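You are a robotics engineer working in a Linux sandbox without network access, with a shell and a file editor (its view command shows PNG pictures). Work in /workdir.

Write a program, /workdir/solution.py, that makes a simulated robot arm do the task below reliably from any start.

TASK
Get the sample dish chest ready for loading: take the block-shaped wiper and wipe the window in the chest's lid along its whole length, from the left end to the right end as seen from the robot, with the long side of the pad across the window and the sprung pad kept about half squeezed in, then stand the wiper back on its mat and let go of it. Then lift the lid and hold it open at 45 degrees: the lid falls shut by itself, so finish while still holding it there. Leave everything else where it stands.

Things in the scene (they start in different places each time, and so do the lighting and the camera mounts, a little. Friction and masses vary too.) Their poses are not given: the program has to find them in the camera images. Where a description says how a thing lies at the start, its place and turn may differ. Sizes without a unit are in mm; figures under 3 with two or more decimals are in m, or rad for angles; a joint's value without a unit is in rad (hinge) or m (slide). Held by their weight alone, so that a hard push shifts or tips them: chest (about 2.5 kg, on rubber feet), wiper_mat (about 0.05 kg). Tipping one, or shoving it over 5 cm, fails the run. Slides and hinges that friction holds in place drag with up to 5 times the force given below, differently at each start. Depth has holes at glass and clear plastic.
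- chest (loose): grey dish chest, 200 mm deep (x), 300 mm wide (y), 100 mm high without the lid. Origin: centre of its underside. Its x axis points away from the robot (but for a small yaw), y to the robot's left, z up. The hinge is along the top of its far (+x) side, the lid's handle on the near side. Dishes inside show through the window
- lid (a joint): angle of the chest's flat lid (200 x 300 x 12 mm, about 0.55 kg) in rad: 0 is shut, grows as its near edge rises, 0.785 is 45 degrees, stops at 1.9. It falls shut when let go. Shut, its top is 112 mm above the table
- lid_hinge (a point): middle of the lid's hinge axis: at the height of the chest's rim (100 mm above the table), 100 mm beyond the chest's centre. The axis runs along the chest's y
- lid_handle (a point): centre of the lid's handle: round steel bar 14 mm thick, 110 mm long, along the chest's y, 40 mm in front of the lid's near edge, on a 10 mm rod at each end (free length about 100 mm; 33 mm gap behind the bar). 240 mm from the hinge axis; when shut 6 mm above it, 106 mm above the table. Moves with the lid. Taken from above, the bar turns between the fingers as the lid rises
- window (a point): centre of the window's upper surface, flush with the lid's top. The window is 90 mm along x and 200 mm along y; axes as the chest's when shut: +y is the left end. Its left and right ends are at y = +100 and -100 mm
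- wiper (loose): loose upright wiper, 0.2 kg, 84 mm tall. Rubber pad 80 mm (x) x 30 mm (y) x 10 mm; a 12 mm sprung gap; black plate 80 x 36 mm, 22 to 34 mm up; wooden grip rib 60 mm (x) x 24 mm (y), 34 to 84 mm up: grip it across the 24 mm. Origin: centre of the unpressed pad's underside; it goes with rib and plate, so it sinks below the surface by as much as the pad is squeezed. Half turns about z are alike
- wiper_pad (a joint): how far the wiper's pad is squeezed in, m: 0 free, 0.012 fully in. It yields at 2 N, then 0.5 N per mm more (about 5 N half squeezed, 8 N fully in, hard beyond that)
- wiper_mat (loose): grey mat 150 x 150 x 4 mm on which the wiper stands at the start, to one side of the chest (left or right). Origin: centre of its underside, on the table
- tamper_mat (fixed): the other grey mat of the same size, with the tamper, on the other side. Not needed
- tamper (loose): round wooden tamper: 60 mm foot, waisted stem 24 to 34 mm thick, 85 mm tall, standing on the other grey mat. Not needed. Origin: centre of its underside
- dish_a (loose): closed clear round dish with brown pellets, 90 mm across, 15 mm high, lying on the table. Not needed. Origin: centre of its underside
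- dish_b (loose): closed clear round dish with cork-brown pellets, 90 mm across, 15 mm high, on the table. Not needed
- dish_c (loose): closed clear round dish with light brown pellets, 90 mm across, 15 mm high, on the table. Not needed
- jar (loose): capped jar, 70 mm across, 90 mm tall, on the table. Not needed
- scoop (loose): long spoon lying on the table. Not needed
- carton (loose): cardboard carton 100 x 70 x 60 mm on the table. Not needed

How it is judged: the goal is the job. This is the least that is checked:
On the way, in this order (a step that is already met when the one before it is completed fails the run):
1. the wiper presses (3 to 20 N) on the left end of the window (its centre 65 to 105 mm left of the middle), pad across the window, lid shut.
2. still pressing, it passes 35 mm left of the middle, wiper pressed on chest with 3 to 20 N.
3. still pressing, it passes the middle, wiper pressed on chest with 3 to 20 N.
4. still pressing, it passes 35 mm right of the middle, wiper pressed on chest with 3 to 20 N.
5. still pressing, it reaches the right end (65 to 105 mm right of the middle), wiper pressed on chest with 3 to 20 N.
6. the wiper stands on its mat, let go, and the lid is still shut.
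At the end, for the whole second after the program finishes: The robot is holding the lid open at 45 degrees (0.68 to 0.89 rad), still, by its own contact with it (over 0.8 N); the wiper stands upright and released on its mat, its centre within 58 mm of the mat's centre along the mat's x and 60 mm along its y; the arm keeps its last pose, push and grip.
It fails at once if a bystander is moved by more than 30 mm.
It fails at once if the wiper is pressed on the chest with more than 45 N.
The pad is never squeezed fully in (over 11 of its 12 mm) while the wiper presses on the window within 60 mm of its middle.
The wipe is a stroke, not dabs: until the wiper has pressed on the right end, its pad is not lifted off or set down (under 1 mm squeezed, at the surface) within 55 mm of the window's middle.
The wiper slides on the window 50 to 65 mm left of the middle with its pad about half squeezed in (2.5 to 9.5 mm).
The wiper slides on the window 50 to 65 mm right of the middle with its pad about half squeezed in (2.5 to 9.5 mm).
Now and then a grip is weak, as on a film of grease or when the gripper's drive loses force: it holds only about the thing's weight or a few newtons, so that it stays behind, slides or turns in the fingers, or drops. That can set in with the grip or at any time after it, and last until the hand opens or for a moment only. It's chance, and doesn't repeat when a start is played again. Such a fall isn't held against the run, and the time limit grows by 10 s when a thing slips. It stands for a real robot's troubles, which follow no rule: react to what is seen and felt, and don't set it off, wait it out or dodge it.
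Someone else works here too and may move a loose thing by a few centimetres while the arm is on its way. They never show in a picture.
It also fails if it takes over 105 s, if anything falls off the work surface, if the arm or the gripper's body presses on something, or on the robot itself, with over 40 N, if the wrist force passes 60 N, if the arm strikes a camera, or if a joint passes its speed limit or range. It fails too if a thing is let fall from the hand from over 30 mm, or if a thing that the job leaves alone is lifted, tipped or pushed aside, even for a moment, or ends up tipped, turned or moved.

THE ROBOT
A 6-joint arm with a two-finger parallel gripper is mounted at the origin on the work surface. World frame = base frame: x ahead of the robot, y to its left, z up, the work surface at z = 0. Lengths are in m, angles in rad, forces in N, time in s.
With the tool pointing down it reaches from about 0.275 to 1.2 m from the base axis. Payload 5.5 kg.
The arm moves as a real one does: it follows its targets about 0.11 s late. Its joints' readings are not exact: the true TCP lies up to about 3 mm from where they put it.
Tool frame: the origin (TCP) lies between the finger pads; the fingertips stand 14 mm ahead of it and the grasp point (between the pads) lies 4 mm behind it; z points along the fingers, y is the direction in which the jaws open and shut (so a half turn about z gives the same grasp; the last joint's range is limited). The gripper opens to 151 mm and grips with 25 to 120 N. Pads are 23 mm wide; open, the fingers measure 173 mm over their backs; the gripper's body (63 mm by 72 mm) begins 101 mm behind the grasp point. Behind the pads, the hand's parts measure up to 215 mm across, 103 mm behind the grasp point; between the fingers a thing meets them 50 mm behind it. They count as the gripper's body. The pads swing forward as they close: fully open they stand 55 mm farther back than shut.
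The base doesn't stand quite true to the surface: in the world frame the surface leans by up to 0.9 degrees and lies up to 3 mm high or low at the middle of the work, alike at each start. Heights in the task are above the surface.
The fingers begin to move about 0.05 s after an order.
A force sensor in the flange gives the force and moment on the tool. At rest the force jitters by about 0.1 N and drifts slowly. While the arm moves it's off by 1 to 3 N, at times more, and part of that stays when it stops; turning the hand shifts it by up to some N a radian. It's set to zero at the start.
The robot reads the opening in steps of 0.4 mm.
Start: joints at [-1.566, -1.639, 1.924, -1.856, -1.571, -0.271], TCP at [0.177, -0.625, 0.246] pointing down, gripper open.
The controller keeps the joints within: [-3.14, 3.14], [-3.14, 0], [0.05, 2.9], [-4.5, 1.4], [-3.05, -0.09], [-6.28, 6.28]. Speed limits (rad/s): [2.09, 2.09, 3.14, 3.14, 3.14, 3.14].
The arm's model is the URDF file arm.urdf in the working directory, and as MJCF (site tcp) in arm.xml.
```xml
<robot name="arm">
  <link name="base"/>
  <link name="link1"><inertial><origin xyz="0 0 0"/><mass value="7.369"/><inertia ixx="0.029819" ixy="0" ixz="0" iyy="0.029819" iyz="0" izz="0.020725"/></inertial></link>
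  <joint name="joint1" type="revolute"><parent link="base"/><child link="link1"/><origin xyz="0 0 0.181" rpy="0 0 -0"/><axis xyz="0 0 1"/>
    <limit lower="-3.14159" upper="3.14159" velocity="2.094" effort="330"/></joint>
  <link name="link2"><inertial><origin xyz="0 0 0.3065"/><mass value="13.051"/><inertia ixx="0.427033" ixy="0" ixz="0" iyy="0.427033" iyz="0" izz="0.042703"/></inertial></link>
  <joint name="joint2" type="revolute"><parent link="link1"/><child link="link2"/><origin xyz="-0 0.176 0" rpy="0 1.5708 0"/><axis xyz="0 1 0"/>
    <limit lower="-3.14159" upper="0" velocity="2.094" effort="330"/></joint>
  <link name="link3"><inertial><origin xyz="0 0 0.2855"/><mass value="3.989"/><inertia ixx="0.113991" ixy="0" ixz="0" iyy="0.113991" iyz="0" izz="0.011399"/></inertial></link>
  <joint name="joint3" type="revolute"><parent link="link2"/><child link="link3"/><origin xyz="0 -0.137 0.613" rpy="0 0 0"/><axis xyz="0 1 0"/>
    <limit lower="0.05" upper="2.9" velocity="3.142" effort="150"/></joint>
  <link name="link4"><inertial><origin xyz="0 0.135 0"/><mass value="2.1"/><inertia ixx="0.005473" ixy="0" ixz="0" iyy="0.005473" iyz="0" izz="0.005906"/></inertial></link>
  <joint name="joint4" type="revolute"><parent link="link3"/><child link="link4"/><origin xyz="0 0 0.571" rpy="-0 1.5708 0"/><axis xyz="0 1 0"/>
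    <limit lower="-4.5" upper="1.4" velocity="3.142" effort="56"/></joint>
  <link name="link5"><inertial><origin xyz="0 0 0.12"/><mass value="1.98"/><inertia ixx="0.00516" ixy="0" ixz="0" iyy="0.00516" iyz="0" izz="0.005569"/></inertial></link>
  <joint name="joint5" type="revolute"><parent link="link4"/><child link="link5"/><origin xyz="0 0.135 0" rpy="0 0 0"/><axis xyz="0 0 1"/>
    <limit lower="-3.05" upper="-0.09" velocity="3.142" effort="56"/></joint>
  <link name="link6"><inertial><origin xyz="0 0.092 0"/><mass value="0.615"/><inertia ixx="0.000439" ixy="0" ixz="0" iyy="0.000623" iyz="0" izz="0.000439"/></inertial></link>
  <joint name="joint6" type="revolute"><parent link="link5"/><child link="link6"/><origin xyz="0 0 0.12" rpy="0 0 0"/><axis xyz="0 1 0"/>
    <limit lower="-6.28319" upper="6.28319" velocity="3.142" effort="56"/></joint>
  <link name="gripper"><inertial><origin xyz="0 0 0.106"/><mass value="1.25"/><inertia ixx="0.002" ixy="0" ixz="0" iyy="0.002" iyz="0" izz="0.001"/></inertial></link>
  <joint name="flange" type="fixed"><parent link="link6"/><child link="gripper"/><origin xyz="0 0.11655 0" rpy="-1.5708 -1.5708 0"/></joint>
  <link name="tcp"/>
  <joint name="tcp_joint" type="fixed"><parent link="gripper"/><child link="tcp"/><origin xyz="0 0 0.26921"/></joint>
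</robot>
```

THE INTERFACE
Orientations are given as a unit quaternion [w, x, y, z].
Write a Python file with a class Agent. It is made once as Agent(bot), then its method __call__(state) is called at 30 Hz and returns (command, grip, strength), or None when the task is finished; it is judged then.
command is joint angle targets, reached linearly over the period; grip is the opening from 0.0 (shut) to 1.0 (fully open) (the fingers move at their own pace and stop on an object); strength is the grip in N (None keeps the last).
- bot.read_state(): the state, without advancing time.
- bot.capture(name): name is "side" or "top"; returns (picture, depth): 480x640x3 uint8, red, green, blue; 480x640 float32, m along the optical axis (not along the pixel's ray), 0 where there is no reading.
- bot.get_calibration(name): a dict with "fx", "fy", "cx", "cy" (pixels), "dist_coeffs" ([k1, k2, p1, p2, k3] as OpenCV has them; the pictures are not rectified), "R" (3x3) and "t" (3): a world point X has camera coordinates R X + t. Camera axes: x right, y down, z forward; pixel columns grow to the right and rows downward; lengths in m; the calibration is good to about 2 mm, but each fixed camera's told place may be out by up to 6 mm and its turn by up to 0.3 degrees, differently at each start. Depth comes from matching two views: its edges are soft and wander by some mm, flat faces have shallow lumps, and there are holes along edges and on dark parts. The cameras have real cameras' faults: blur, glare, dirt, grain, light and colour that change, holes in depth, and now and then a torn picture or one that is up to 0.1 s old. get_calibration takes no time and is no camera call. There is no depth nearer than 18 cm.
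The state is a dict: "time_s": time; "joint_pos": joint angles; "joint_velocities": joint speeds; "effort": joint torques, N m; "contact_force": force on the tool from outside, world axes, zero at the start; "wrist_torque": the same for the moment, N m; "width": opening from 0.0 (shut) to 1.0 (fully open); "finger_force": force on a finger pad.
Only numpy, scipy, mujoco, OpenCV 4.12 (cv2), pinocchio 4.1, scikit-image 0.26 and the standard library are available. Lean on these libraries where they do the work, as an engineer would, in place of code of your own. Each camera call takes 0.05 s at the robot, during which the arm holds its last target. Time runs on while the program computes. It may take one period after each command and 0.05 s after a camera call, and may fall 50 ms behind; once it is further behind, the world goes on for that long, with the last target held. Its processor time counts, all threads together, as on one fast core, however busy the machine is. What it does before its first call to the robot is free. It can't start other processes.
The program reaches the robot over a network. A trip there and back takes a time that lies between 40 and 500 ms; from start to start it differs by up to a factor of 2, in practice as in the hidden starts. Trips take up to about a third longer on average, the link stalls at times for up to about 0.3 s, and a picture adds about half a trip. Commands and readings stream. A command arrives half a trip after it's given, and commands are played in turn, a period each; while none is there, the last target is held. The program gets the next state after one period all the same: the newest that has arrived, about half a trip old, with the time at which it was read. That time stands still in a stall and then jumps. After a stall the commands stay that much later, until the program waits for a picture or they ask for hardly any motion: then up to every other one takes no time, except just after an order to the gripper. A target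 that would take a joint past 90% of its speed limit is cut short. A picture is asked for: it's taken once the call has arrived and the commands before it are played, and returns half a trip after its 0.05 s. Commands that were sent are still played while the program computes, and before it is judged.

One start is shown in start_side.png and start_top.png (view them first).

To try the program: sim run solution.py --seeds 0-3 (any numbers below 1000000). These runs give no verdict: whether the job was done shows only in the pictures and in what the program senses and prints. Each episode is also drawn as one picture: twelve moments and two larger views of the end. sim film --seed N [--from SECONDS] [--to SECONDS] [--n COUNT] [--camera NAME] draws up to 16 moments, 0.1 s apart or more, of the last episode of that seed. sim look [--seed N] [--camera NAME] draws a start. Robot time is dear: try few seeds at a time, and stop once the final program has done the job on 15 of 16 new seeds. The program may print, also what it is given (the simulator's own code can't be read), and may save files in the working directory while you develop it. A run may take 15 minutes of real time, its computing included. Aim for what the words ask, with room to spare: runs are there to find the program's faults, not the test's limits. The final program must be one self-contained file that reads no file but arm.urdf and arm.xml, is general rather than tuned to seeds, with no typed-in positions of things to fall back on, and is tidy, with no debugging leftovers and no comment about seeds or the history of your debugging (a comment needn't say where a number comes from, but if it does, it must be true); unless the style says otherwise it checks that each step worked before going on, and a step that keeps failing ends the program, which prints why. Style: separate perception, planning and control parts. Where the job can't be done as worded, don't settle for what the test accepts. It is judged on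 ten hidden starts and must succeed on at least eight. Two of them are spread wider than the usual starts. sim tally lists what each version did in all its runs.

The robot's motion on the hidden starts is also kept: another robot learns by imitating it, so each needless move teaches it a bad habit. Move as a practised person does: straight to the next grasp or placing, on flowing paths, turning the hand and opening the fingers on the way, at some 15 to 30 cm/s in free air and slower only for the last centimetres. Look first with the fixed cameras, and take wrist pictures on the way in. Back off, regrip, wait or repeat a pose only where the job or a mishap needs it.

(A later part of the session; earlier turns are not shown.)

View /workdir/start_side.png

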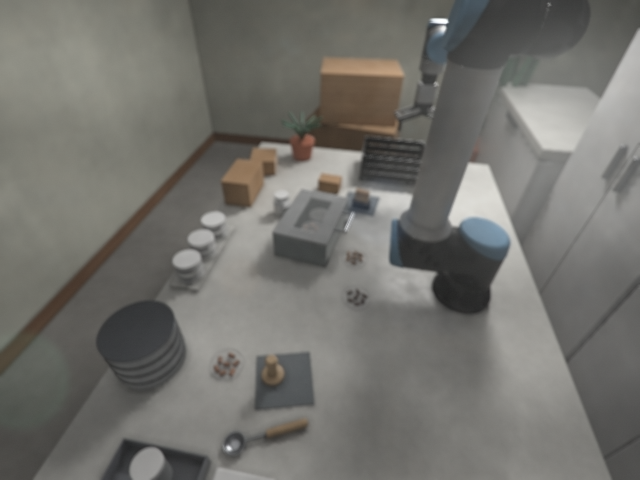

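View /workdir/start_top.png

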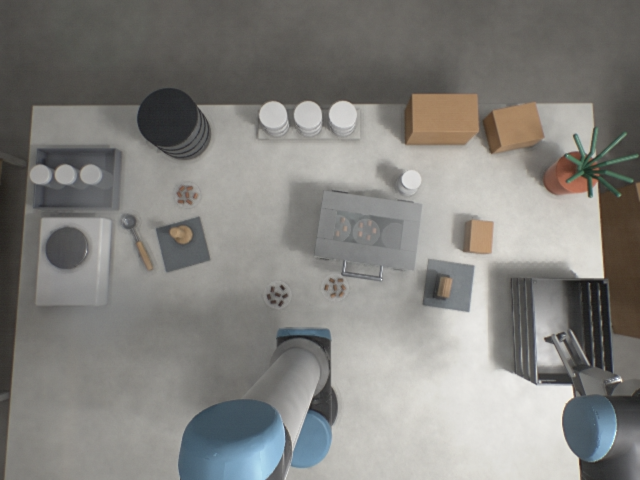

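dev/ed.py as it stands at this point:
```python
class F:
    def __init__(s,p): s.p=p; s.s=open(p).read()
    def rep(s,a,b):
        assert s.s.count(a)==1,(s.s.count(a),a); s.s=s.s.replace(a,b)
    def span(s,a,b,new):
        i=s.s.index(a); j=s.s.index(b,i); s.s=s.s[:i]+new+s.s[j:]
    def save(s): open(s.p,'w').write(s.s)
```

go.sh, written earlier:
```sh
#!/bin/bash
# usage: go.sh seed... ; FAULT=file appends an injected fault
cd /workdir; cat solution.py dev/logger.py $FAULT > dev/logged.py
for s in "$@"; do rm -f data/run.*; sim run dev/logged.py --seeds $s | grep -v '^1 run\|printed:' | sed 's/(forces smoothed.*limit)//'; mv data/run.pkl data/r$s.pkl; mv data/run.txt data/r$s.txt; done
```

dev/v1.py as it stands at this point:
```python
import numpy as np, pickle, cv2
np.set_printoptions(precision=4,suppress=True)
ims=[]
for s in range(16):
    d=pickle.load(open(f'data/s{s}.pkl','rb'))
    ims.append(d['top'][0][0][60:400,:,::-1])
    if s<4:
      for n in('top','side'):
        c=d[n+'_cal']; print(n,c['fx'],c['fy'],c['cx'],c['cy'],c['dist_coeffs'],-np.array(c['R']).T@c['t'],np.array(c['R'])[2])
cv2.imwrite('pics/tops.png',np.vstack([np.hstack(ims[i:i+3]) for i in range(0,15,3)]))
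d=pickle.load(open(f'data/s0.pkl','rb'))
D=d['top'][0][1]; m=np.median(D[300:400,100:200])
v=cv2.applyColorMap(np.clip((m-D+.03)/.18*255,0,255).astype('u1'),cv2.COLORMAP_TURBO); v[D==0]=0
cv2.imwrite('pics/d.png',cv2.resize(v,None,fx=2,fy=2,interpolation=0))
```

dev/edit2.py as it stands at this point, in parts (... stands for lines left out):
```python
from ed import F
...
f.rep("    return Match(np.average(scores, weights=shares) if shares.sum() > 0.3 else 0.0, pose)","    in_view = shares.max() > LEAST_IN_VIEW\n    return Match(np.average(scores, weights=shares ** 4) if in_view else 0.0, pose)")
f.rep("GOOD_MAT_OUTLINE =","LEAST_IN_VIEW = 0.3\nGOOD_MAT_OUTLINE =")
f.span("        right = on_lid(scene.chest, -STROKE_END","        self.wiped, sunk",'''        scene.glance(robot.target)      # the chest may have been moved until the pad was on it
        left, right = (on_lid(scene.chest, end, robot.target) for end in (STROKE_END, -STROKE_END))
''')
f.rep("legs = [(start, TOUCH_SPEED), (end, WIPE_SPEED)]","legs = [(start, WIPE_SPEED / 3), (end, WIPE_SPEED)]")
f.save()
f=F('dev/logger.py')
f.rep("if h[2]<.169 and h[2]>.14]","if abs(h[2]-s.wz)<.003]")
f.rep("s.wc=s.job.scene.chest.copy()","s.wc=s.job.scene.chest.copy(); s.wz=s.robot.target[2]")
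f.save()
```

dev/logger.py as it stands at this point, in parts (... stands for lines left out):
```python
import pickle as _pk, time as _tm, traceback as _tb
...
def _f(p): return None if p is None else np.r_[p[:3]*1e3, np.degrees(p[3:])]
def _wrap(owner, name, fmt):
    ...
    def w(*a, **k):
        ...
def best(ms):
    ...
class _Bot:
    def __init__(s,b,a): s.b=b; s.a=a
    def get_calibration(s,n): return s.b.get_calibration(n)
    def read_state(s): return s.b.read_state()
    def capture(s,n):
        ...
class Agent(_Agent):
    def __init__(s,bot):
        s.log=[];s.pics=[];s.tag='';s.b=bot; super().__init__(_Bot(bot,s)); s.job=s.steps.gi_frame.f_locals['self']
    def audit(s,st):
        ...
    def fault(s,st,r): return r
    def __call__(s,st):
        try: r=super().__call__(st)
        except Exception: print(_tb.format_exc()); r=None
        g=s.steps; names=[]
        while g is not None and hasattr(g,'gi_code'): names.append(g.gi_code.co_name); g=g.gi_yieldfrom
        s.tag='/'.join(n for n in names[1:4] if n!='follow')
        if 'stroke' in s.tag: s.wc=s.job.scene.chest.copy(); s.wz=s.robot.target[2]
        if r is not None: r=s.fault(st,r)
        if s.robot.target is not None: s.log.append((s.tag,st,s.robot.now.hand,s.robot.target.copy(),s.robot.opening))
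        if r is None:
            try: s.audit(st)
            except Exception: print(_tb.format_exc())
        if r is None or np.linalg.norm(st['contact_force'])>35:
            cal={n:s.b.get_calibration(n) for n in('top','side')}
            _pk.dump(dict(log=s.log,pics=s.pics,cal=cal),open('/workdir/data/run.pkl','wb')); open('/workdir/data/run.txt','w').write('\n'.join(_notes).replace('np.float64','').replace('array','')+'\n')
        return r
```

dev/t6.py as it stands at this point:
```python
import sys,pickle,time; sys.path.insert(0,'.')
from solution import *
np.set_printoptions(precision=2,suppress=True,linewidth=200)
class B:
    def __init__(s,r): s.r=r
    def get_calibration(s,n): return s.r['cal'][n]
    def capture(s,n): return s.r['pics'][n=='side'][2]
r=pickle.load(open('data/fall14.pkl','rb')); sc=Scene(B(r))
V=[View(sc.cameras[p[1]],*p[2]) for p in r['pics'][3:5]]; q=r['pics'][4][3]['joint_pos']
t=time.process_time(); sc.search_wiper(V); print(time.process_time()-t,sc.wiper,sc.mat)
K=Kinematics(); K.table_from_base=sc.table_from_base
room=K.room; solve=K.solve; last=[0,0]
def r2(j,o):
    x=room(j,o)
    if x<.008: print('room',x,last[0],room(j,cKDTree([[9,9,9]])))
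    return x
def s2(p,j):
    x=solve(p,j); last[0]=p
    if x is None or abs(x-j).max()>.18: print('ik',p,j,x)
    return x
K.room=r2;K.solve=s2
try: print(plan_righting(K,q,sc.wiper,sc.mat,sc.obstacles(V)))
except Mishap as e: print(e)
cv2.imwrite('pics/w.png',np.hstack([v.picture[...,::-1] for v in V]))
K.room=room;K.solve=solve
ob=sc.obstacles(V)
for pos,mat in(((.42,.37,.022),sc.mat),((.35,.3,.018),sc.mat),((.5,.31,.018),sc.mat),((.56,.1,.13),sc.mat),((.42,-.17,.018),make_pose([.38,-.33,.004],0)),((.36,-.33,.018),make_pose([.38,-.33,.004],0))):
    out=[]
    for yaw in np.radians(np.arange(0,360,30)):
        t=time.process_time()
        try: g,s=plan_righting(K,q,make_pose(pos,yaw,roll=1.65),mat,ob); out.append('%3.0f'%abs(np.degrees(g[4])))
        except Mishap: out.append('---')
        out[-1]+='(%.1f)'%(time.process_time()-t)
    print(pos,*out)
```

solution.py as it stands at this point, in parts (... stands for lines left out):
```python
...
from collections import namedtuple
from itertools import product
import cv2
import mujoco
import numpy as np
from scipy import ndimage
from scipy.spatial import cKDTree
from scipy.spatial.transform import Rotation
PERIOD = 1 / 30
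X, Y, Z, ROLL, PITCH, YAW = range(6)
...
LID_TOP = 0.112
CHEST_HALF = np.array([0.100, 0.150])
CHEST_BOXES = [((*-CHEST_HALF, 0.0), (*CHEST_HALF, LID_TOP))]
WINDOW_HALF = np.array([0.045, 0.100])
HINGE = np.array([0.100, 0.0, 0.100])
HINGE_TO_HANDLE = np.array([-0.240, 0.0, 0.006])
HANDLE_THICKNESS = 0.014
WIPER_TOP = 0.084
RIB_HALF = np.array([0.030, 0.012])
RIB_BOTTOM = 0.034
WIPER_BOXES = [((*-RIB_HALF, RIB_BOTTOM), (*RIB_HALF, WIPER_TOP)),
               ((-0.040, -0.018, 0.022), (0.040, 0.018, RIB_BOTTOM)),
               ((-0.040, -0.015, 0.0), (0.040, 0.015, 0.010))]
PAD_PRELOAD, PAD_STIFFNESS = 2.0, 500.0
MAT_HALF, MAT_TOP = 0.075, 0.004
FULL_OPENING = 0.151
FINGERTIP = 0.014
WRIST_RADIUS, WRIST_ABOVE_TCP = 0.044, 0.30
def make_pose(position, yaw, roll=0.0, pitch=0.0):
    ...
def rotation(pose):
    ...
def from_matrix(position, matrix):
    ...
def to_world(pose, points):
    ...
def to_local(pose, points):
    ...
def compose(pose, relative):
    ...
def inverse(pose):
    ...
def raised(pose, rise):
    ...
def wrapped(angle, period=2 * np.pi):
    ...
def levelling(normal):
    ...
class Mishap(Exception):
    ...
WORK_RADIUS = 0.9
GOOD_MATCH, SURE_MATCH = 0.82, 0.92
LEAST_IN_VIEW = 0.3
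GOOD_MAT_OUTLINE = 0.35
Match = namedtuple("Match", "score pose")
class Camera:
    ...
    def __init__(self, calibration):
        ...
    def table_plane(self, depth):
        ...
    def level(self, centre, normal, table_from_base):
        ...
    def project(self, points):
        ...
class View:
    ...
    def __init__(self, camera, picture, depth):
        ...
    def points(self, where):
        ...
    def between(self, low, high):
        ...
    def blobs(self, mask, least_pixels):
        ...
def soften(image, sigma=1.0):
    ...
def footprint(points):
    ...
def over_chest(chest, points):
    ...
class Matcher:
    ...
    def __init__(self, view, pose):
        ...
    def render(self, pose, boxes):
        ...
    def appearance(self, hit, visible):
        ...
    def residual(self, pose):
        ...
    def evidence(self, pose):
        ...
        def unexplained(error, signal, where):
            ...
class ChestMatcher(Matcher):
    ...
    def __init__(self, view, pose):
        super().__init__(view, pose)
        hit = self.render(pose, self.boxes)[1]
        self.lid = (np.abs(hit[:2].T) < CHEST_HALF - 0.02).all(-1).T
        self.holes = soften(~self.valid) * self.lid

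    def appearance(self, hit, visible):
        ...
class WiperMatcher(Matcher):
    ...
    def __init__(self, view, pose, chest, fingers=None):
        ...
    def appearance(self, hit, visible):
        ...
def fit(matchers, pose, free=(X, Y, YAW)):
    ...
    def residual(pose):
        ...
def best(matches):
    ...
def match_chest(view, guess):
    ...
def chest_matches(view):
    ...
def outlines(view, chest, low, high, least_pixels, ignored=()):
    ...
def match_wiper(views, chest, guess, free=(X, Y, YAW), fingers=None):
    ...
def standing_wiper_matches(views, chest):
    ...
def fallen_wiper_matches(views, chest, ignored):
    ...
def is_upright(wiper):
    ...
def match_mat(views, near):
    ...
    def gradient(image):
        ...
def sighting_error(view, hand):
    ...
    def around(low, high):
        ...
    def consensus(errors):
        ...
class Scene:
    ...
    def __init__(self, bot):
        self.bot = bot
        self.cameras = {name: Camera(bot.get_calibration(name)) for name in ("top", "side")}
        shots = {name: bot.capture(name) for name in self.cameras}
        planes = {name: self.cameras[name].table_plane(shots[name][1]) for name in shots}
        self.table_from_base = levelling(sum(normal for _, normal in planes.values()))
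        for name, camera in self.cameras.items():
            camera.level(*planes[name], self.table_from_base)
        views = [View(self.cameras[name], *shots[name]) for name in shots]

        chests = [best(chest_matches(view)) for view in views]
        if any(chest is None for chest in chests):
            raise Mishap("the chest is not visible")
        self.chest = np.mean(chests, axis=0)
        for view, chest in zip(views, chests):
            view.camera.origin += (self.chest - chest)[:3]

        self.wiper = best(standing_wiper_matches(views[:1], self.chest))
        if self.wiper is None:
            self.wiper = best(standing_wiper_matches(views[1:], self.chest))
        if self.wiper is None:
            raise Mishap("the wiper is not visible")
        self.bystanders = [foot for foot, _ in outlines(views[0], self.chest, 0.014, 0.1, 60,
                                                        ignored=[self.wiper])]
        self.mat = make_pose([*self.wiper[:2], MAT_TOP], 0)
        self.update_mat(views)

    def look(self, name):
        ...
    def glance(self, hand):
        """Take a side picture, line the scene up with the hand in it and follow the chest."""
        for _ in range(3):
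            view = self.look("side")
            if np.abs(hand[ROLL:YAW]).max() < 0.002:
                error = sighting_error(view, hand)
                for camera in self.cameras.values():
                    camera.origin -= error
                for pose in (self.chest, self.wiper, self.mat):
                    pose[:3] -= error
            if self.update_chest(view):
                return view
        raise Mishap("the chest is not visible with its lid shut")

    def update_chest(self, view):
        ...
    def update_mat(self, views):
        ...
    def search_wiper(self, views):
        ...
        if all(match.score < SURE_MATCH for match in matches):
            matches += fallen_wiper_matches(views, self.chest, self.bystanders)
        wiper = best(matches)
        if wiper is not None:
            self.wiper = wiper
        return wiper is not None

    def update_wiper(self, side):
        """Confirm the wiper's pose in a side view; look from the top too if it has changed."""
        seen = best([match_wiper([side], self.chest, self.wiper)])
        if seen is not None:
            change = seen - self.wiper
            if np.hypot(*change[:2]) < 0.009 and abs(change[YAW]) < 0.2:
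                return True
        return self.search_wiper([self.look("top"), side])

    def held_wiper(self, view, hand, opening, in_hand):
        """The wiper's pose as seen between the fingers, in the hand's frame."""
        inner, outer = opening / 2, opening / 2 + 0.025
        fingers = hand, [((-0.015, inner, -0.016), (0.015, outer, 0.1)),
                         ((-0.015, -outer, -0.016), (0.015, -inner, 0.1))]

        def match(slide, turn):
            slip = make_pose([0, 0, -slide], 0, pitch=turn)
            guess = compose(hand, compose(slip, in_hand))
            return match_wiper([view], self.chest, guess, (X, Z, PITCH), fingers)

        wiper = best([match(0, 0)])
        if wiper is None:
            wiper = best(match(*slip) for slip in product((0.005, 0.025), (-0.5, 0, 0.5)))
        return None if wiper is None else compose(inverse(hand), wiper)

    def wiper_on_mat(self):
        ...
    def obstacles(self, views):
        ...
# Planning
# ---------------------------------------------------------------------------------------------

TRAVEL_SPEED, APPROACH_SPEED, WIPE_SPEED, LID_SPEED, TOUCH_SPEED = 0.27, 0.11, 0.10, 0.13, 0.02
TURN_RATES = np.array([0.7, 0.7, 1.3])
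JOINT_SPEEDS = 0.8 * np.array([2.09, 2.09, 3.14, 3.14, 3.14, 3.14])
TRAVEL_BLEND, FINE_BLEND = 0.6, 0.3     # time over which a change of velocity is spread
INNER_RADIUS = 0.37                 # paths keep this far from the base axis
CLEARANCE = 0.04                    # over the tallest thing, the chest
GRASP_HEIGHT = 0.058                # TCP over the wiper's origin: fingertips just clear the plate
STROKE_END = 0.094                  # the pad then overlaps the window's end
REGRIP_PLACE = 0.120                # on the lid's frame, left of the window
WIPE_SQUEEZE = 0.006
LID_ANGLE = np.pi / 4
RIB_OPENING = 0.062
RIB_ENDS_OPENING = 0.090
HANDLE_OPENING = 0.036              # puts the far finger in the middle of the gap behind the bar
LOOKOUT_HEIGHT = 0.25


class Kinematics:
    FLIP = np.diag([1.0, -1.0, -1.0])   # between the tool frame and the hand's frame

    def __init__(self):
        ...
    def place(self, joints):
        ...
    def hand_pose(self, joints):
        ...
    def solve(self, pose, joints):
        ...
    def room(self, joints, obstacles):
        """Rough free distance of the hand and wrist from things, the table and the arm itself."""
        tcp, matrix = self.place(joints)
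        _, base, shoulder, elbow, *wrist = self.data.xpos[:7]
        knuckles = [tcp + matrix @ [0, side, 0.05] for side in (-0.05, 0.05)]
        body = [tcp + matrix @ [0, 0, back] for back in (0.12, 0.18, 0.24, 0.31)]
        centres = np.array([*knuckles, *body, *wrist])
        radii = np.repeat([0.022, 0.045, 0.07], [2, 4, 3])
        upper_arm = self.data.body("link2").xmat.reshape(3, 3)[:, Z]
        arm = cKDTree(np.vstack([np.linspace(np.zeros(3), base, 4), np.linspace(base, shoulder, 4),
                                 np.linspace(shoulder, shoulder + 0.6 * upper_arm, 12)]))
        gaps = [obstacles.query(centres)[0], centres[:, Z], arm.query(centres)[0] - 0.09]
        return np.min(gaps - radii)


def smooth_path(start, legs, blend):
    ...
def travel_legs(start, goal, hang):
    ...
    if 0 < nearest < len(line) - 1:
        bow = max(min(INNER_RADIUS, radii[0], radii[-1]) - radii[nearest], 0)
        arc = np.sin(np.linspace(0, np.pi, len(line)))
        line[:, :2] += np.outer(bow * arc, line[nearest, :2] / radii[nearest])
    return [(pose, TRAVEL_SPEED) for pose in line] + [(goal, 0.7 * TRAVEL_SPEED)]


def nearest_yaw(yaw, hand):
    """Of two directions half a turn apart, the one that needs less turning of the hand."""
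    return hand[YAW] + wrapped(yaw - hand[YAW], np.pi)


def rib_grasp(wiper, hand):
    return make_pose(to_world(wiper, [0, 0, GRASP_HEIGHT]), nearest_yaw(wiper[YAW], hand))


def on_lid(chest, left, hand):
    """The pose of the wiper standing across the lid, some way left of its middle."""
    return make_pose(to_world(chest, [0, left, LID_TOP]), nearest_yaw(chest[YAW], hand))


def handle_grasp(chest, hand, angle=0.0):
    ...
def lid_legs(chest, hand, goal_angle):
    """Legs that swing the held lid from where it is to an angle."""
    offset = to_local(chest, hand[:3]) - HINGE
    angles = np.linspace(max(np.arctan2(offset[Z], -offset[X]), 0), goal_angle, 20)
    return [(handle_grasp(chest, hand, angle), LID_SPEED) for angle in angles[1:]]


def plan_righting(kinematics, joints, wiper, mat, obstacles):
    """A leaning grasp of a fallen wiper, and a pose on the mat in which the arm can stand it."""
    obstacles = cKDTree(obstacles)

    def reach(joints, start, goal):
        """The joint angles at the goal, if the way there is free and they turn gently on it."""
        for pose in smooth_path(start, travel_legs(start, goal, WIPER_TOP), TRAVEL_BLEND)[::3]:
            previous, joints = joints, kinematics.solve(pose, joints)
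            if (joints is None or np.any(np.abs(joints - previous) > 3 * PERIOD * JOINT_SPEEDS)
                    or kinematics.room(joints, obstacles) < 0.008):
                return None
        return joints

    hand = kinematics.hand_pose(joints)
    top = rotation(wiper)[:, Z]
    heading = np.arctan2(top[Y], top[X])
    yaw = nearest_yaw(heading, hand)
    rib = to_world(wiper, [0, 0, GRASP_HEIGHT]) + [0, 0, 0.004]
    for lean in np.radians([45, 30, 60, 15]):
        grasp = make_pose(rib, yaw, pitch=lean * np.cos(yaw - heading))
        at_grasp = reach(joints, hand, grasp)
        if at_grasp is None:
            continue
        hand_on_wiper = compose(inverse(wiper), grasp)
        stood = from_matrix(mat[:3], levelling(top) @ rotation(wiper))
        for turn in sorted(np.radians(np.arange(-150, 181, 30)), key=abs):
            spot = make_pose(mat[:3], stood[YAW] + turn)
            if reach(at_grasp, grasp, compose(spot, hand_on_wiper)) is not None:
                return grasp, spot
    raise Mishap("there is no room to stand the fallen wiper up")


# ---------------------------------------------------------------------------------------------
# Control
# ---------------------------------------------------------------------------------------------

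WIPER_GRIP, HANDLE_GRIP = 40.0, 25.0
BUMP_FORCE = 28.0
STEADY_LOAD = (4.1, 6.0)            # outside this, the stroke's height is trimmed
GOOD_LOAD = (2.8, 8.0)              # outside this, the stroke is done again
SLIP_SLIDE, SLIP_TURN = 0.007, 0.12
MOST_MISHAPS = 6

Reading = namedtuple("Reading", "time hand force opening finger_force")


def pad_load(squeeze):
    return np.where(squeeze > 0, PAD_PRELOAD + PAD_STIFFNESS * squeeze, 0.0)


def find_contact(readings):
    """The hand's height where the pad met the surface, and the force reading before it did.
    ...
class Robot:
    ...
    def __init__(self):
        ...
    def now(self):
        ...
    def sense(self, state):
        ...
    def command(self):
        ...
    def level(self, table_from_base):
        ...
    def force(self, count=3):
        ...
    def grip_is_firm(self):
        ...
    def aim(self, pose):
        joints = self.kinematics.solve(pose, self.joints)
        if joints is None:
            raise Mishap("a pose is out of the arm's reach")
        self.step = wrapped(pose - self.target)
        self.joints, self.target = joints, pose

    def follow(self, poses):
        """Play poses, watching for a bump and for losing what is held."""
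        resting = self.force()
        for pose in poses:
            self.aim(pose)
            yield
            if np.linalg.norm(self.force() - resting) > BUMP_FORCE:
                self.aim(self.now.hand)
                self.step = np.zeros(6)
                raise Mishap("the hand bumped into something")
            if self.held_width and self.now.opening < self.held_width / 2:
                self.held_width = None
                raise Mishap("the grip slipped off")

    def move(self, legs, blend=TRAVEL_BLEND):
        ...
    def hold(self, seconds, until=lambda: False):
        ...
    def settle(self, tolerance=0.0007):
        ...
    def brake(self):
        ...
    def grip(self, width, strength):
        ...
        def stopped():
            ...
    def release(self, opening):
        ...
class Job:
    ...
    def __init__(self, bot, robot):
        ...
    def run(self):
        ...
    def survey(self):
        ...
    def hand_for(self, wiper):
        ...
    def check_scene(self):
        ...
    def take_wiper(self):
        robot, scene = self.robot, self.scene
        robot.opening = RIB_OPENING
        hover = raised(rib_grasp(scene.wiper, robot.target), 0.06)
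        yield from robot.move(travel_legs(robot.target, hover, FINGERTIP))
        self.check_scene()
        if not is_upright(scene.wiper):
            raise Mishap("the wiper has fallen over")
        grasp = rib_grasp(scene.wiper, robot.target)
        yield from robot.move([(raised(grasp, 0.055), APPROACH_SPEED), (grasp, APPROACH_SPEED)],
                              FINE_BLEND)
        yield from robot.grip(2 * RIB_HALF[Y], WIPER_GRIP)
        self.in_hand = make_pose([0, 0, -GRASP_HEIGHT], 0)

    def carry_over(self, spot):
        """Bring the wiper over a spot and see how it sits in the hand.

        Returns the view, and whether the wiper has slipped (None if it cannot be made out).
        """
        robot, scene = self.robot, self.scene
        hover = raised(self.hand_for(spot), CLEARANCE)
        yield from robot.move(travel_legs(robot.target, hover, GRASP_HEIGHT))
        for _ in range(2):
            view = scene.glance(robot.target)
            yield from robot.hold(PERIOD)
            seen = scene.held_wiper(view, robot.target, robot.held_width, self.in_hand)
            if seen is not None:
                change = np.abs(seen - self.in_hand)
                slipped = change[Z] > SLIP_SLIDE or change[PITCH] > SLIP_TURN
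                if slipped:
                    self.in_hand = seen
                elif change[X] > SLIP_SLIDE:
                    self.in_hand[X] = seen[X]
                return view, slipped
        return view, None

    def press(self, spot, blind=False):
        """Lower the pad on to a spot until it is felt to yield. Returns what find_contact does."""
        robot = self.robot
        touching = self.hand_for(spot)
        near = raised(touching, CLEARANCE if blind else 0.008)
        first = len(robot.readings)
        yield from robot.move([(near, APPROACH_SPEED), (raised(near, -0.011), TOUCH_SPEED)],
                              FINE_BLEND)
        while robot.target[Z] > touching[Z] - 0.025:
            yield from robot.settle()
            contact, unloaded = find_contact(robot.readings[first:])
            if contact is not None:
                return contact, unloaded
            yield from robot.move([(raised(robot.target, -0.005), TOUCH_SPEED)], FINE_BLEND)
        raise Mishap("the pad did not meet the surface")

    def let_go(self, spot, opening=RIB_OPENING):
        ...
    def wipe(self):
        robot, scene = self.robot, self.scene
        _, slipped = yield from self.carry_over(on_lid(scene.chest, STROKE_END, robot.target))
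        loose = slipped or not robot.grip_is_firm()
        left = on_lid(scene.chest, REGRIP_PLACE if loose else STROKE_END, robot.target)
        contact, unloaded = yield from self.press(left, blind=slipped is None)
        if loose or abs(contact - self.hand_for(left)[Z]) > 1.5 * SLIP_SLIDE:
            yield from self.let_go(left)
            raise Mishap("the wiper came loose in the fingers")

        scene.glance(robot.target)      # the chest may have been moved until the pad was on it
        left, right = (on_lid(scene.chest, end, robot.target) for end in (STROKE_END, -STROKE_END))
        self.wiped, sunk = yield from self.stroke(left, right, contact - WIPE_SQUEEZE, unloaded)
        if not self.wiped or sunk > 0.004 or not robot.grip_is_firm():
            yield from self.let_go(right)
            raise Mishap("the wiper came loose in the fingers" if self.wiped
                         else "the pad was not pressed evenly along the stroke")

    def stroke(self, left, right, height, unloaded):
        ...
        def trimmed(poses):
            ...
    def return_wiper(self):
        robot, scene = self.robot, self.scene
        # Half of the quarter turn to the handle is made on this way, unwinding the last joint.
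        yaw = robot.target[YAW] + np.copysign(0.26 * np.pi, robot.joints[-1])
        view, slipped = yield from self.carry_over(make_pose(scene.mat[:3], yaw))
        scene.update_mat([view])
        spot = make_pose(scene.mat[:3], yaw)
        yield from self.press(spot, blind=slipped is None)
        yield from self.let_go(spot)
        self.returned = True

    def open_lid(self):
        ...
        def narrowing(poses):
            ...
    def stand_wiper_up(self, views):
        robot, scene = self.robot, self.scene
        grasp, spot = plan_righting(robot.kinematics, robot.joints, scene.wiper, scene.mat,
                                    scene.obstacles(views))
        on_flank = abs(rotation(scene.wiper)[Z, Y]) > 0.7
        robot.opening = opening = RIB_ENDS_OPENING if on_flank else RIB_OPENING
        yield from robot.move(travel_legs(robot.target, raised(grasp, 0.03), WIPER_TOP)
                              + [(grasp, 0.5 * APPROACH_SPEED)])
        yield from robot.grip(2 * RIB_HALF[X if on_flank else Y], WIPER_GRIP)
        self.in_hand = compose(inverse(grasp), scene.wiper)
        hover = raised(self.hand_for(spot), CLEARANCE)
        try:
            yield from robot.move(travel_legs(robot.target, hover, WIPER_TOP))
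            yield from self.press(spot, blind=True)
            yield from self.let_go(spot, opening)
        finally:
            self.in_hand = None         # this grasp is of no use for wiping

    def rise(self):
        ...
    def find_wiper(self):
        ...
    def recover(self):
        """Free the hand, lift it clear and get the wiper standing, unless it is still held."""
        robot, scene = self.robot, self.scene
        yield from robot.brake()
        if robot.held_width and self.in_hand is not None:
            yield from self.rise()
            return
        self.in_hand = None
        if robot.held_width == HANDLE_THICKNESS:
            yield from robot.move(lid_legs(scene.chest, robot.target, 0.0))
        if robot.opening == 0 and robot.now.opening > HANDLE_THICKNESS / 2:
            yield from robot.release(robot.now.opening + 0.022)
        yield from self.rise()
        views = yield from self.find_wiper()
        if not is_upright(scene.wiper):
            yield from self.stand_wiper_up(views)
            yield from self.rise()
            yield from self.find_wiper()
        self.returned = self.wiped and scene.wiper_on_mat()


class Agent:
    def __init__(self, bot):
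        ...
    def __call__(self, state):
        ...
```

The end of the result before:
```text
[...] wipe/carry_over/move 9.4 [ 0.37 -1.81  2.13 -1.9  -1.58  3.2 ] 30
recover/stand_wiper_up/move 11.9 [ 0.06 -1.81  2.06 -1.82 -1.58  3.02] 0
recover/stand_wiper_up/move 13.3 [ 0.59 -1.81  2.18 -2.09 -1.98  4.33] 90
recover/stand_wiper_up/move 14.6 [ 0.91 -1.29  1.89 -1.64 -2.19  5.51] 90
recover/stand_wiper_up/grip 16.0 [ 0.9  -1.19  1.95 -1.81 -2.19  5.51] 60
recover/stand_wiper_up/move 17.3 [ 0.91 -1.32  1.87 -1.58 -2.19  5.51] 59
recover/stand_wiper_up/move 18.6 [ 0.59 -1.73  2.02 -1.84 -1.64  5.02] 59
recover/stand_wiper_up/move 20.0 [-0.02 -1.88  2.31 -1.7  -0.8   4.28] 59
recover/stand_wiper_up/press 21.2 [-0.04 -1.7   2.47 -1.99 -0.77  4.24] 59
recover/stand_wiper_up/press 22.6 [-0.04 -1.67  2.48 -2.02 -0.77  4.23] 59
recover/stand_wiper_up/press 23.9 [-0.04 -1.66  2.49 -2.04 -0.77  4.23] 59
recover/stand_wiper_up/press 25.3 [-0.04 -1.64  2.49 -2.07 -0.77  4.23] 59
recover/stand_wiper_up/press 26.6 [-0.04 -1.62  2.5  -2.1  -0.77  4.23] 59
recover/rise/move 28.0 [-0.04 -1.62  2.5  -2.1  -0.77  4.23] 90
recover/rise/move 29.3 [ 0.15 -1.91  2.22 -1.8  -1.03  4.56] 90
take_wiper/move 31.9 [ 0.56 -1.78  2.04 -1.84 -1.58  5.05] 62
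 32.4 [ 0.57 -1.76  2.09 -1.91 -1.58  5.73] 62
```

```bash
cd /workdir; python - <<'E'
import pickle,numpy as np
for s,n in((11,'top'),(9,'top'),(5,'top'),(7,'side')):
    I,D=pickle.load(open(f'data/s{s}.pkl','rb'))[n][0]; g=I.mean(-1)[130:400,150:520]; h=(D==0)[130:400,150:520]
    print(s,[(b,round(h[(g>=b)&(g<b+5)].mean(),2)) for b in range(225,256,5) if ((g>=b)&(g<b+5)).any()])
E
cat > dev/edit5.py <<'E'
from ed import F
f=F('solution.py')
f.span("def nearest_yaw(","def rib_grasp(",'''def nearest_yaw(yaw, hand):
    """Of two directions half a turn apart, the nearer one, unless it winds the wrist too far."""
    turn = wrapped(yaw - hand[YAW], np.pi)
    if abs(turn) > 0.3 and np.sign(turn) * (hand[YAW] + turn) > MOST_YAW:
        turn -= np.copysign(np.pi, turn)
    return hand[YAW] + turn


''')
f.rep("INNER_RADIUS = 0.37","MOST_YAW = 4.2                      # keeps the last joint within its range\nINNER_RADIUS = 0.37")
f.span("        if joints is None:\n            raise Mishap(\"a pose","    def follow(",'''        if joints is None:
            self.step = np.zeros(6)
            raise Mishap("a pose is out of the arm's reach")
        self.step = wrapped(pose - self.target)
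        self.joints, self.target = joints, self.target + self.step

''')
f.span("        chests = [best(chest_matches","        self.wiper = best(standing",'''        chests = {view: best(chest_matches(view)) for view in views}
        chests = {view: chest for view, chest in chests.items() if chest is not None}
        if not chests:
            raise Mishap("the chest is not visible")
        self.chest = np.mean(list(chests.values()), axis=0)
        for view, chest in chests.items():
            view.camera.origin += (self.chest - chest)[:3]

''')
f.span("        for _ in range(3):\n            view = self.look","                error = sighting",'''        for name in ("side", "side", "top"):
            view = self.look(name)
            if name == "side" and np.abs(hand[ROLL:YAW]).max() < 0.002:
''')
f.rep('"""Take a side picture, line','"""Take a picture, line')
f.span("    def update_wiper(","    def held_wiper(",'''    def update_wiper(self, view):
        """Confirm the wiper's pose in a view; look from the top too if it is hidden or moved."""
        seen = best([match_wiper([view], self.chest, self.wiper)])
        if seen is not None:
            change = seen - self.wiper
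            if np.hypot(*change[:2]) < 0.009 and abs(change[YAW]) < 0.2:
                return True
        return self.search_wiper([self.look("top"), view])

''')
f.rep("        self.lid = (np.abs(hit[:2].T) < CHEST_HALF - 0.02).all(-1).T\n","        glare = view.picture[self.patch].min(-1) > 245\n        self.lid = (np.abs(hit[:2].T) < CHEST_HALF - 0.02).all(-1).T & ~glare\n")
f.rep('''    """A leaning grasp of a fallen wiper, and a pose on the mat in which the arm can stand it."""
''','''    """A leaning grasp of a fallen wiper, and a pose on the mat in which the arm can stand it.

    Where there is no room to lean: a grasp from above, and a pose that lays it on the mat.
    """
''')
f.rep('''    raise Mishap("there is no room to stand the fallen wiper up")
''','''    grasp = make_pose(rib, yaw)
    if reach(joints, hand, grasp) is None or wiper[Z] > LID_TOP:
        raise Mishap("there is no room to grasp the fallen wiper")
    outwards = np.copysign(np.pi / 2, mat[Y])
    over_mat = make_pose([*mat[:2], rib[Z] + MAT_TOP + 0.003], yaw + outwards - heading)
    return grasp, compose(over_mat, compose(inverse(grasp), wiper))
''')
f.rep("def press(self, spot, blind=False):\n        \"\"\"Lower the pad on to a spot until it is felt to yield. Returns what find_contact does.\"\"\"",
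 "def press(self, spot, doubt):\n        \"\"\"Lower the pad on to a spot until it is felt to yield. Returns what find_contact does.\n\n        The doubt is how much lower than believed the pad may hang; that stretch is taken slowly.\n        \"\"\"")
f.rep("raised(touching, CLEARANCE if blind else 0.008)","raised(touching, doubt)")
f.span("    def carry_over(","    def press(",'''    def carry_over(self, spot):
        """Bring the wiper over a spot and see how it sits in the hand."""
        robot, scene = self.robot, self.scene
        hover = raised(self.hand_for(spot), CLEARANCE)
        yield from robot.move(travel_legs(robot.target, hover, GRASP_HEIGHT))
        for _ in range(2):
            view = scene.glance(robot.target)
            yield from robot.hold(PERIOD)
            seen = scene.held_wiper(view, robot.target, robot.held_width, self.in_hand)
            if seen is not None:
                change = np.abs(seen - self.in_hand)
                slipped = change[Z] > SLIP_SLIDE or change[PITCH] > SLIP_TURN
                if slipped:
                    self.in_hand = seen
                elif change[X] > SLIP_SLIDE:
                    self.in_hand[X] = seen[X]
                return Inspection(view, slipped, doubt=0.008)
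        return Inspection(view, False, doubt=CLEARANCE)

''')
f.rep('"time hand force opening finger_force")\n','"time hand force opening finger_force")\nInspection = namedtuple("Inspection", "view slipped doubt")\n')
f.rep("_, slipped = yield from self.carry_over(on_lid","seat = yield from self.carry_over(on_lid")
f.rep("loose = slipped or","loose = seat.slipped or")
f.rep("self.press(left, blind=slipped is None)","self.press(left, seat.doubt)")
f.rep("view, slipped = yield from self.carry_over(make_pose(scene.mat[:3], yaw))\n        scene.update_mat([view])","seat = yield from self.carry_over(make_pose(scene.mat[:3], yaw))\n        scene.update_mat([seat.view])")
f.rep("self.press(spot, blind=slipped is None)","self.press(spot, seat.doubt)")
f.rep("            yield from self.press(spot, blind=True)\n","""            if is_upright(spot):
                yield from self.press(spot, doubt=0.015)
            else:
                yield from robot.move([(self.hand_for(spot), 0.5 * APPROACH_SPEED)], FINE_BLEND)
""")
f.span("        if not is_upright(scene.wiper):\n            yield from self.stand","        self.returned = self.wiped and",'''        for _ in range(2):
            if not is_upright(scene.wiper):
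                yield from self.stand_wiper_up(views)
                yield from self.rise()
                views = yield from self.find_wiper()
        if not is_upright(scene.wiper):
            raise Mishap("the wiper would not stand")
''')
f.save()
f=F('dev/logger.py'); f.rep("s.log=[];s.pics=[]","s.wz=9;s.log=[];s.pics=[]"); f.rep("            try: s.audit(st)\n            except Exception: print(_tb.format_exc())","            try: s.audit(st)\n            except Exception as e: print('AUDIT failed',repr(e))"); f.save()
E
PYTHONPATH=dev python dev/edit5.py; OMP_NUM_THREADS=1 OPENBLAS_NUM_THREADS=1 python dev/t6.py | tail -6
(cat dev/f_drop.py; echo "WHERE,AT,LEN='wipe/carry_over',41,5") > dev/f1.py; FAULT=dev/f1.py dev/go.sh 14
(cat dev/f_drop.py; echo "WHERE,AT,LEN='return_wiper/carry_over',26,5") > dev/f1.py; FAULT=dev/f1.py dev/go.sh 12
```

```text
11 [(225, np.float64(0.09)), (230, np.float64(0.07)), (235, np.float64(0.29)), (240, np.float64(0.34)), (245, np.float64(0.36)), (250, np.float64(0.35)), (255, np.float64(0.32))]
9 [(225, np.float64(0.08)), (230, np.float64(0.08)), (235, np.float64(0.07)), (240, np.float64(0.05)), (245, np.float64(0.16)), (250, np.float64(0.34)), (255, np.float64(0.43))]
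5 [(225, np.float64(0.03)), (230, np.float64(0.04)), (235, np.float64(0.06)), (240, np.float64(0.29)), (245, np.float64(0.31)), (250, np.float64(0.46)), (255, np.float64(0.54))]
7 [(225, np.float64(0.03)), (230, np.float64(0.04)), (235, np.float64(0.09)), (240, np.float64(0.07)), (245, np.float64(0.05)), (250, np.float64(0.04))]
(0.42, 0.37, 0.022)  30(0.1)  30(0.1)  45(0.0)  45(0.0)  45(0.1)  45(0.1)  45(0.0)  45(0.0)  45(0.0)  30(0.0)  30(0.0)  30(0.1)
(0.35, 0.3, 0.018)  45(0.0)  15(0.1)  15(0.1)  45(0.0)  45(0.1)  45(0.1)  45(0.0)  45(0.0)  45(0.0)  30(0.1)  15(0.2)  15(0.1)
(0.5, 0.31, 0.018) ---(0.1) ---(0.1) ---(0.1) ---(0.1)  45(0.1)  45(0.1)  45(0.0)  45(0.0)  45(0.0)  30(0.0) ---(0.0) ---(0.1)
(0.56, 0.1, 0.13)  45(0.0)  45(0.0)  45(0.0)  45(0.0)  45(0.1)  45(0.1)  45(0.0)  45(0.0)  45(0.0)  30(0.0)  45(0.0)  30(0.1)
(0.42, -0.17, 0.018)  45(0.0)  30(0.1)  15(0.1)  30(0.1)   0(0.1)   0(0.1) ---(0.1)  15(0.1)  15(0.1)  15(0.1)  30(0.0)  45(0.0)
(0.36, -0.33, 0.018)  45(0.0)  45(0.1)  45(0.1)  45(0.0)  45(0.0)  45(0.0)  45(0.0)  15(0.1)  15(0.1)  45(0.0)  45(0.0)  45(0.0)
seed 14: ran (54.53 s, 1.4 s of it while the program computed)
  peaks : {'wrist_N': 16.13, 'joint_speed': 0.41}
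    At 9.8 s the grip slipped off.
    Done: the window is wiped, the wiper is back and the lid is held open.
    AUDIT lid 0.783 wiper True True [-1.2  2.1] stroke y [ 94.5 -93.7] z [164.4 164.5] Fz [2.5 3.1 3.8] endF [-9.  -4.8  5.1] pics 12
seed 14 drawn, picture: /workdir/pics/film_34_14.png
seed 12: ran (27.47 s, 3.02 s of it while the program computed)
  peaks : {'wrist_N': 4.76, 'joint_speed': 0.36}
    At 14.3 s the grip slipped off.
    At 15.2 s there is no room to grasp the fallen wiper.
    At 17.2 s there is no room to grasp the fallen wiper.
    At 19.3 s there is no room to grasp the fallen wiper.
    At 21.3 s there is no room to grasp the fallen wiper.
    At 23.5 s there is no room to grasp the fallen wiper.
    Giving up after 6 mishaps.
    AUDIT lid -0.002 wiper True False [ 16.3 166.7] stroke y [ 95.6 -93.8] z [164.7 164.7] Fz [2.5 3.1 3.9] endF [-0.3  1.8  0.1] pics 15
seed 12 drawn, picture: /workdir/pics/film_35_12.png
```

View /workdir/pics/film_35_12.png

```bash
cd /workdir; cp data/r12.pkl data/fall12.pkl; tail -12 data/r12.txt
```

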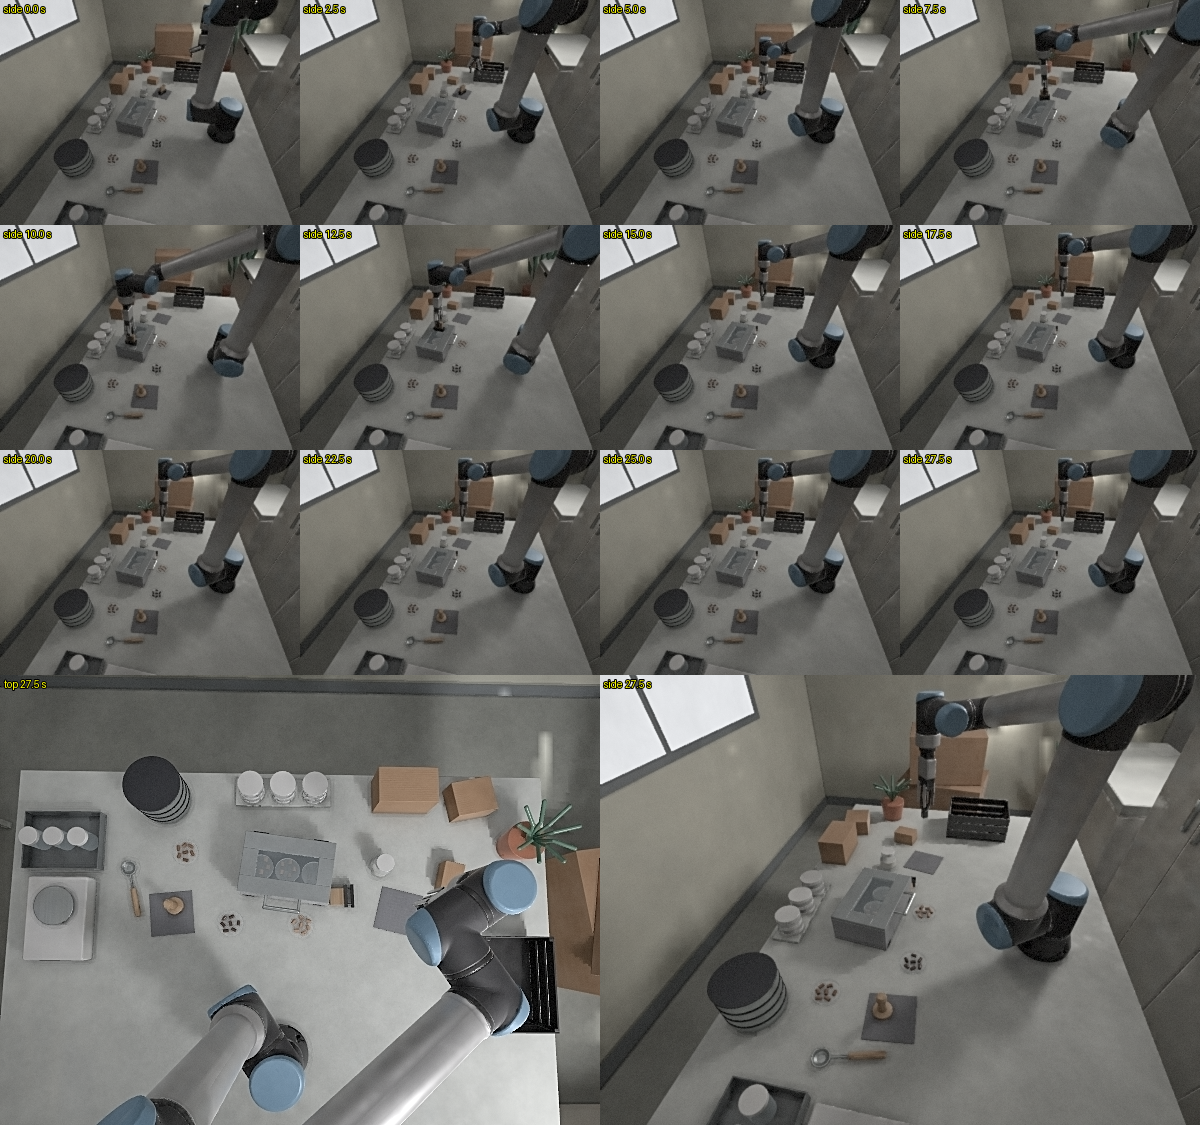

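```text
  best ['0.98'] [617.1 -17.6   0.    0.    0.   -7.4]
  best ['0.94', '0.72', '0.69'] [ 534.5 -248.    12.1   88.6    0.   184.5]
  match_mat ('0.59', ([ 483.8, -407.1,    4. ,    0. ,    0. ,  -12. ])) (0.07s)
23.9 recover/rise/move top
24.3 recover/rise/move side
  best ['0.98'] [617.5 -17.4   0.    0.    0.   -7.4]
  best ['0.95', '0.69', '0.64'] [ 534.9 -246.9   12.5   87.2    0.   185. ]
  match_mat ('0.60', ([ 483.8, -407.1,    4. ,    0. ,    0. ,  -12. ])) (0.07s)
25.2 audit top
25.6 audit side
  best ['0.96', '0.71', '0.67'] [ 534.4 -247.4   14.9   88.     0.   184.5]
  match_mat ('0.60', ([ 483.8, -407.1,    4. ,    0. ,    0. ,  -12. ])) (0.06s)
```

```bash
cd /workdir; cat > dev/edit6.py <<'E'
from ed import F
f=F('solution.py')
f.span("        _, base, shoulder, elbow","        upper_arm =",'''        base, shoulder, *wrist = (self.data.body(f"link{n}").xpos for n in (1, 2, 4, 5, 6))
        knuckles = [[0, side * out, back] for side in (-1, 1)
                    for out, back in ((0.05, 0.05), (0.03, 0.09))]
        body = [[0, 0, back] for back in (0.15, 0.20, 0.25, 0.31)]
        centres = np.vstack([tcp + np.array(knuckles + body) @ matrix.T, wrist])
        radii = np.repeat([0.017, WRIST_RADIUS, 0.07], [4, 4, 3])
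''')
f.rep("    rib = to_world(wiper, [0, 0, GRASP_HEIGHT]) + [0, 0, 0.004]\n","""    floor = LID_TOP if wiper[Z] > LID_TOP else 0.0
    rib = to_world(wiper, [0, 0, GRASP_HEIGHT - 0.004])
    rib[Z] = max(rib[Z] + 0.004, floor + FINGERTIP + 0.006)
""")
f.rep("is None or wiper[Z] > LID_TOP:","is None or floor > 0:")
f.rep("obstacles) < 0.008","obstacles) < 0.006")
f.rep("view.picture[self.patch].min(-1) > 245","view.picture[self.patch].mean(-1) > 235")
f.save()
E
PYTHONPATH=dev python dev/edit6.py; OMP_NUM_THREADS=1 OPENBLAS_NUM_THREADS=1 python dev/t6.py | tail -6; sed 's/fall14/fall12/;s/\[3:5\]/[5:7]/;s/\[4\]\[3\]/[6][3]/' dev/t6.py | sed '/^K.room=room/,$d' > dev/t7.py; python dev/t7.py;  FAULT=dev/f1.py dev/go.sh 12
```

```text
(0.42, 0.37, 0.022)  30(0.1)  30(0.1)  45(0.0)  45(0.0)  45(0.1)  45(0.1)  45(0.0)  45(0.0)  45(0.0)  30(0.1)  30(0.1)  30(0.1)
(0.35, 0.3, 0.018)  45(0.0)  30(0.1)  15(0.1)  45(0.0)  45(0.1)  45(0.1)  45(0.0)  45(0.0)  45(0.0)  30(0.0)  15(0.1)  15(0.1)
(0.5, 0.31, 0.018)   0(0.1) ---(0.1) ---(0.1)  30(0.1)  45(0.1)  45(0.1)  45(0.0)  45(0.0)  45(0.0)  30(0.1) ---(0.0) ---(0.1)
(0.56, 0.1, 0.13)  45(0.0)  45(0.0)  45(0.0)  45(0.0)  45(0.1)  45(0.1)  45(0.0)  45(0.0)  45(0.0)  30(0.0)  45(0.0)  45(0.0)
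(0.42, -0.17, 0.018)  45(0.0)  45(0.1)  30(0.1)  45(0.0)  15(0.1)  15(0.1)  15(0.1)  30(0.1)  15(0.1)  30(0.0)  30(0.0)  45(0.0)
(0.36, -0.33, 0.018)  45(0.0)  45(0.1)  45(0.1)  45(0.0)  45(0.0)  45(0.0)  45(0.0)  15(0.1)  15(0.1)  45(0.0)  45(0.0)  45(0.0)
0.3217016100000001 [ 0.54 -0.24  0.02  1.54  0.    3.22] [ 0.48 -0.4   0.    0.    0.   -0.21]
room -0.004497202313804417 [ 0.53 -0.19  0.09 -0.   -0.79 -1.49] 0.10677007077248922
room 0.007212067435828296 [ 0.53 -0.19  0.09 -0.   -0.52 -1.49] 0.11672830424432971
room -0.00670150083582653 [ 0.53 -0.19  0.07 -0.   -0.52 -1.49] 0.09784872276825317
room 0.005897157432825113 [ 0.53 -0.19  0.11 -0.   -1.05 -1.49] 0.11969453291292971
room 0.0004635188620991035 [ 0.53 -0.19  0.06 -0.   -0.26 -1.49] 0.0991221550518564
room 0.005683956005239733 [ 0.53 -0.19  0.06 -0.   -0.   -1.49] 0.09252488936007201
there is no room to grasp the fallen wiper
seed 12: ran (27.89 s, 3.33 s of it while the program computed)
  peaks : {'wrist_N': 4.94, 'joint_speed': 0.36}
    At 14.3 s the grip slipped off.
    At 15.3 s there is no room to grasp the fallen wiper.
    At 17.4 s there is no room to grasp the fallen wiper.
    At 19.6 s there is no room to grasp the fallen wiper.
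    At 21.7 s there is no room to grasp the fallen wiper.
    At 23.8 s there is no room to grasp the fallen wiper.
    Giving up after 6 mishaps.
    AUDIT lid -0.001 wiper True False [ 18.9 166.6] stroke y [ 95.5 -93.8] z [164.7 164.8] Fz [2.8 3.2 4. ] endF [ 0.   1.9 -0.4] pics 15
seed 12 drawn, picture: /workdir/pics/film_36_12.png
```

```bash
cd /workdir; cat > dev/edit7.py <<'E'
from ed import F
f=F('solution.py')
f.span("def plan_righting(","    obstacles = cKDTree",'''def plan_righting(kinematics, joints, hand, wiper, mat, obstacles):
    """How to get a fallen wiper on to the mat: (grasp, width gripped, the wiper's pose there).

    A leaning hand can swing it upright. Without room for that, it is taken from above and laid
    on the mat, where there is.
    """
''')
f.span("    hand = kinematics.hand_pose(joints)\n    top","\n\n# ------",'''    top = rotation(wiper)[:, Z]
    heading = np.arctan2(top[Y], top[X])
    yaw = nearest_yaw(heading, hand)
    level_axis = np.abs(rotation(wiper)[Z, :2]).argmin()
    floor = LID_TOP if wiper[Z] > LID_TOP else 0.0

    def grasp_of(box, lean):
        point = to_world(wiper, np.mean(box, axis=0))
        point[Z] = max(point[Z] + 0.004, floor + FINGERTIP + 0.006)
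        return make_pose(point, yaw, pitch=lean * np.cos(yaw - heading)), 2 * box[1][level_axis]

    rib, plate, _ = WIPER_BOXES
    stood = from_matrix(mat[:3], levelling(top) @ rotation(wiper))
    for lean in np.radians([45, 30, 60, 15]):
        grasp, width = grasp_of(rib, lean)
        at_grasp = reach(joints, hand, grasp)
        if at_grasp is None:
            continue
        for turn in sorted(np.radians(np.arange(-150, 181, 30)), key=abs):
            spot = make_pose(mat[:3], stood[YAW] + turn)
            if reach(at_grasp, grasp, compose(spot, compose(inverse(wiper), grasp))) is not None:
                return grasp, width, spot
    for box in (rib, plate):
        grasp, width = grasp_of(box, 0.0)
        if reach(joints, hand, grasp) is not None:
            outwards = np.copysign(np.pi / 2, mat[Y])
            over_mat = make_pose([*mat[:2], grasp[Z] - floor + MAT_TOP + 0.003],
                                 yaw + outwards - heading)
            return grasp, width, compose(over_mat, compose(inverse(grasp), wiper))
    raise Mishap("there is no room to grasp the fallen wiper")
''')
f.span("        grasp, spot = plan_righting(","        yield from robot.move(travel_legs(robot.target, raised(grasp",'''        grasp, width, spot = plan_righting(robot.kinematics, robot.joints, robot.target,
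                                           scene.wiper, scene.mat, scene.obstacles(views))
        robot.opening = opening = width + 0.028
''')
f.rep("robot.grip(2 * RIB_HALF[X if on_flank else Y], WIPER_GRIP)","robot.grip(width, WIPER_GRIP)")
f.rep("RIB_ENDS_OPENING = 0.090\n","")
f.save()
E
PYTHONPATH=dev python dev/edit7.py; sed -i 's/plan_righting(K,q,/plan_righting(K,q,K.hand_pose(q),/' dev/t6.py dev/t7.py; OMP_NUM_THREADS=1 OPENBLAS_NUM_THREADS=1 python dev/t6.py | tail -6; python dev/t7.py | tail -2
```

```text
0.34709776999999997 [0.42 0.38 0.02 1.62 0.   3.42] [0.37 0.44 0.   0.   0.   0.16]
(array([ 0.4 ,  0.43,  0.02,  0.  , -0.79, -1.29]), np.float64(0.06), array([ 0.37,  0.44,  0.  ,  0.  ,  0.  , -2.86]))
room 0.007962409514033916 [ 0.53 -0.21  0.02 -0.   -0.   -1.49] 0.05693601553632377
(array([ 0.53, -0.21,  0.02,  0.  , -0.  , -1.49]), 0.08, array([ 0.48, -0.37,  0.02,  1.54,  0.  ,  0.  ]))
Traceback (most recent call last):
  File "/workdir/dev/t6.py", line 31, in <module>
    try: g,s=plan_righting(K,q,K.hand_pose(q),make_pose(pos,yaw,roll=1.65),mat,ob); out.append('%3.0f'%abs(np.degrees(g[4])))
         ^^^
ValueError: too many values to unpack (expected 2)
```

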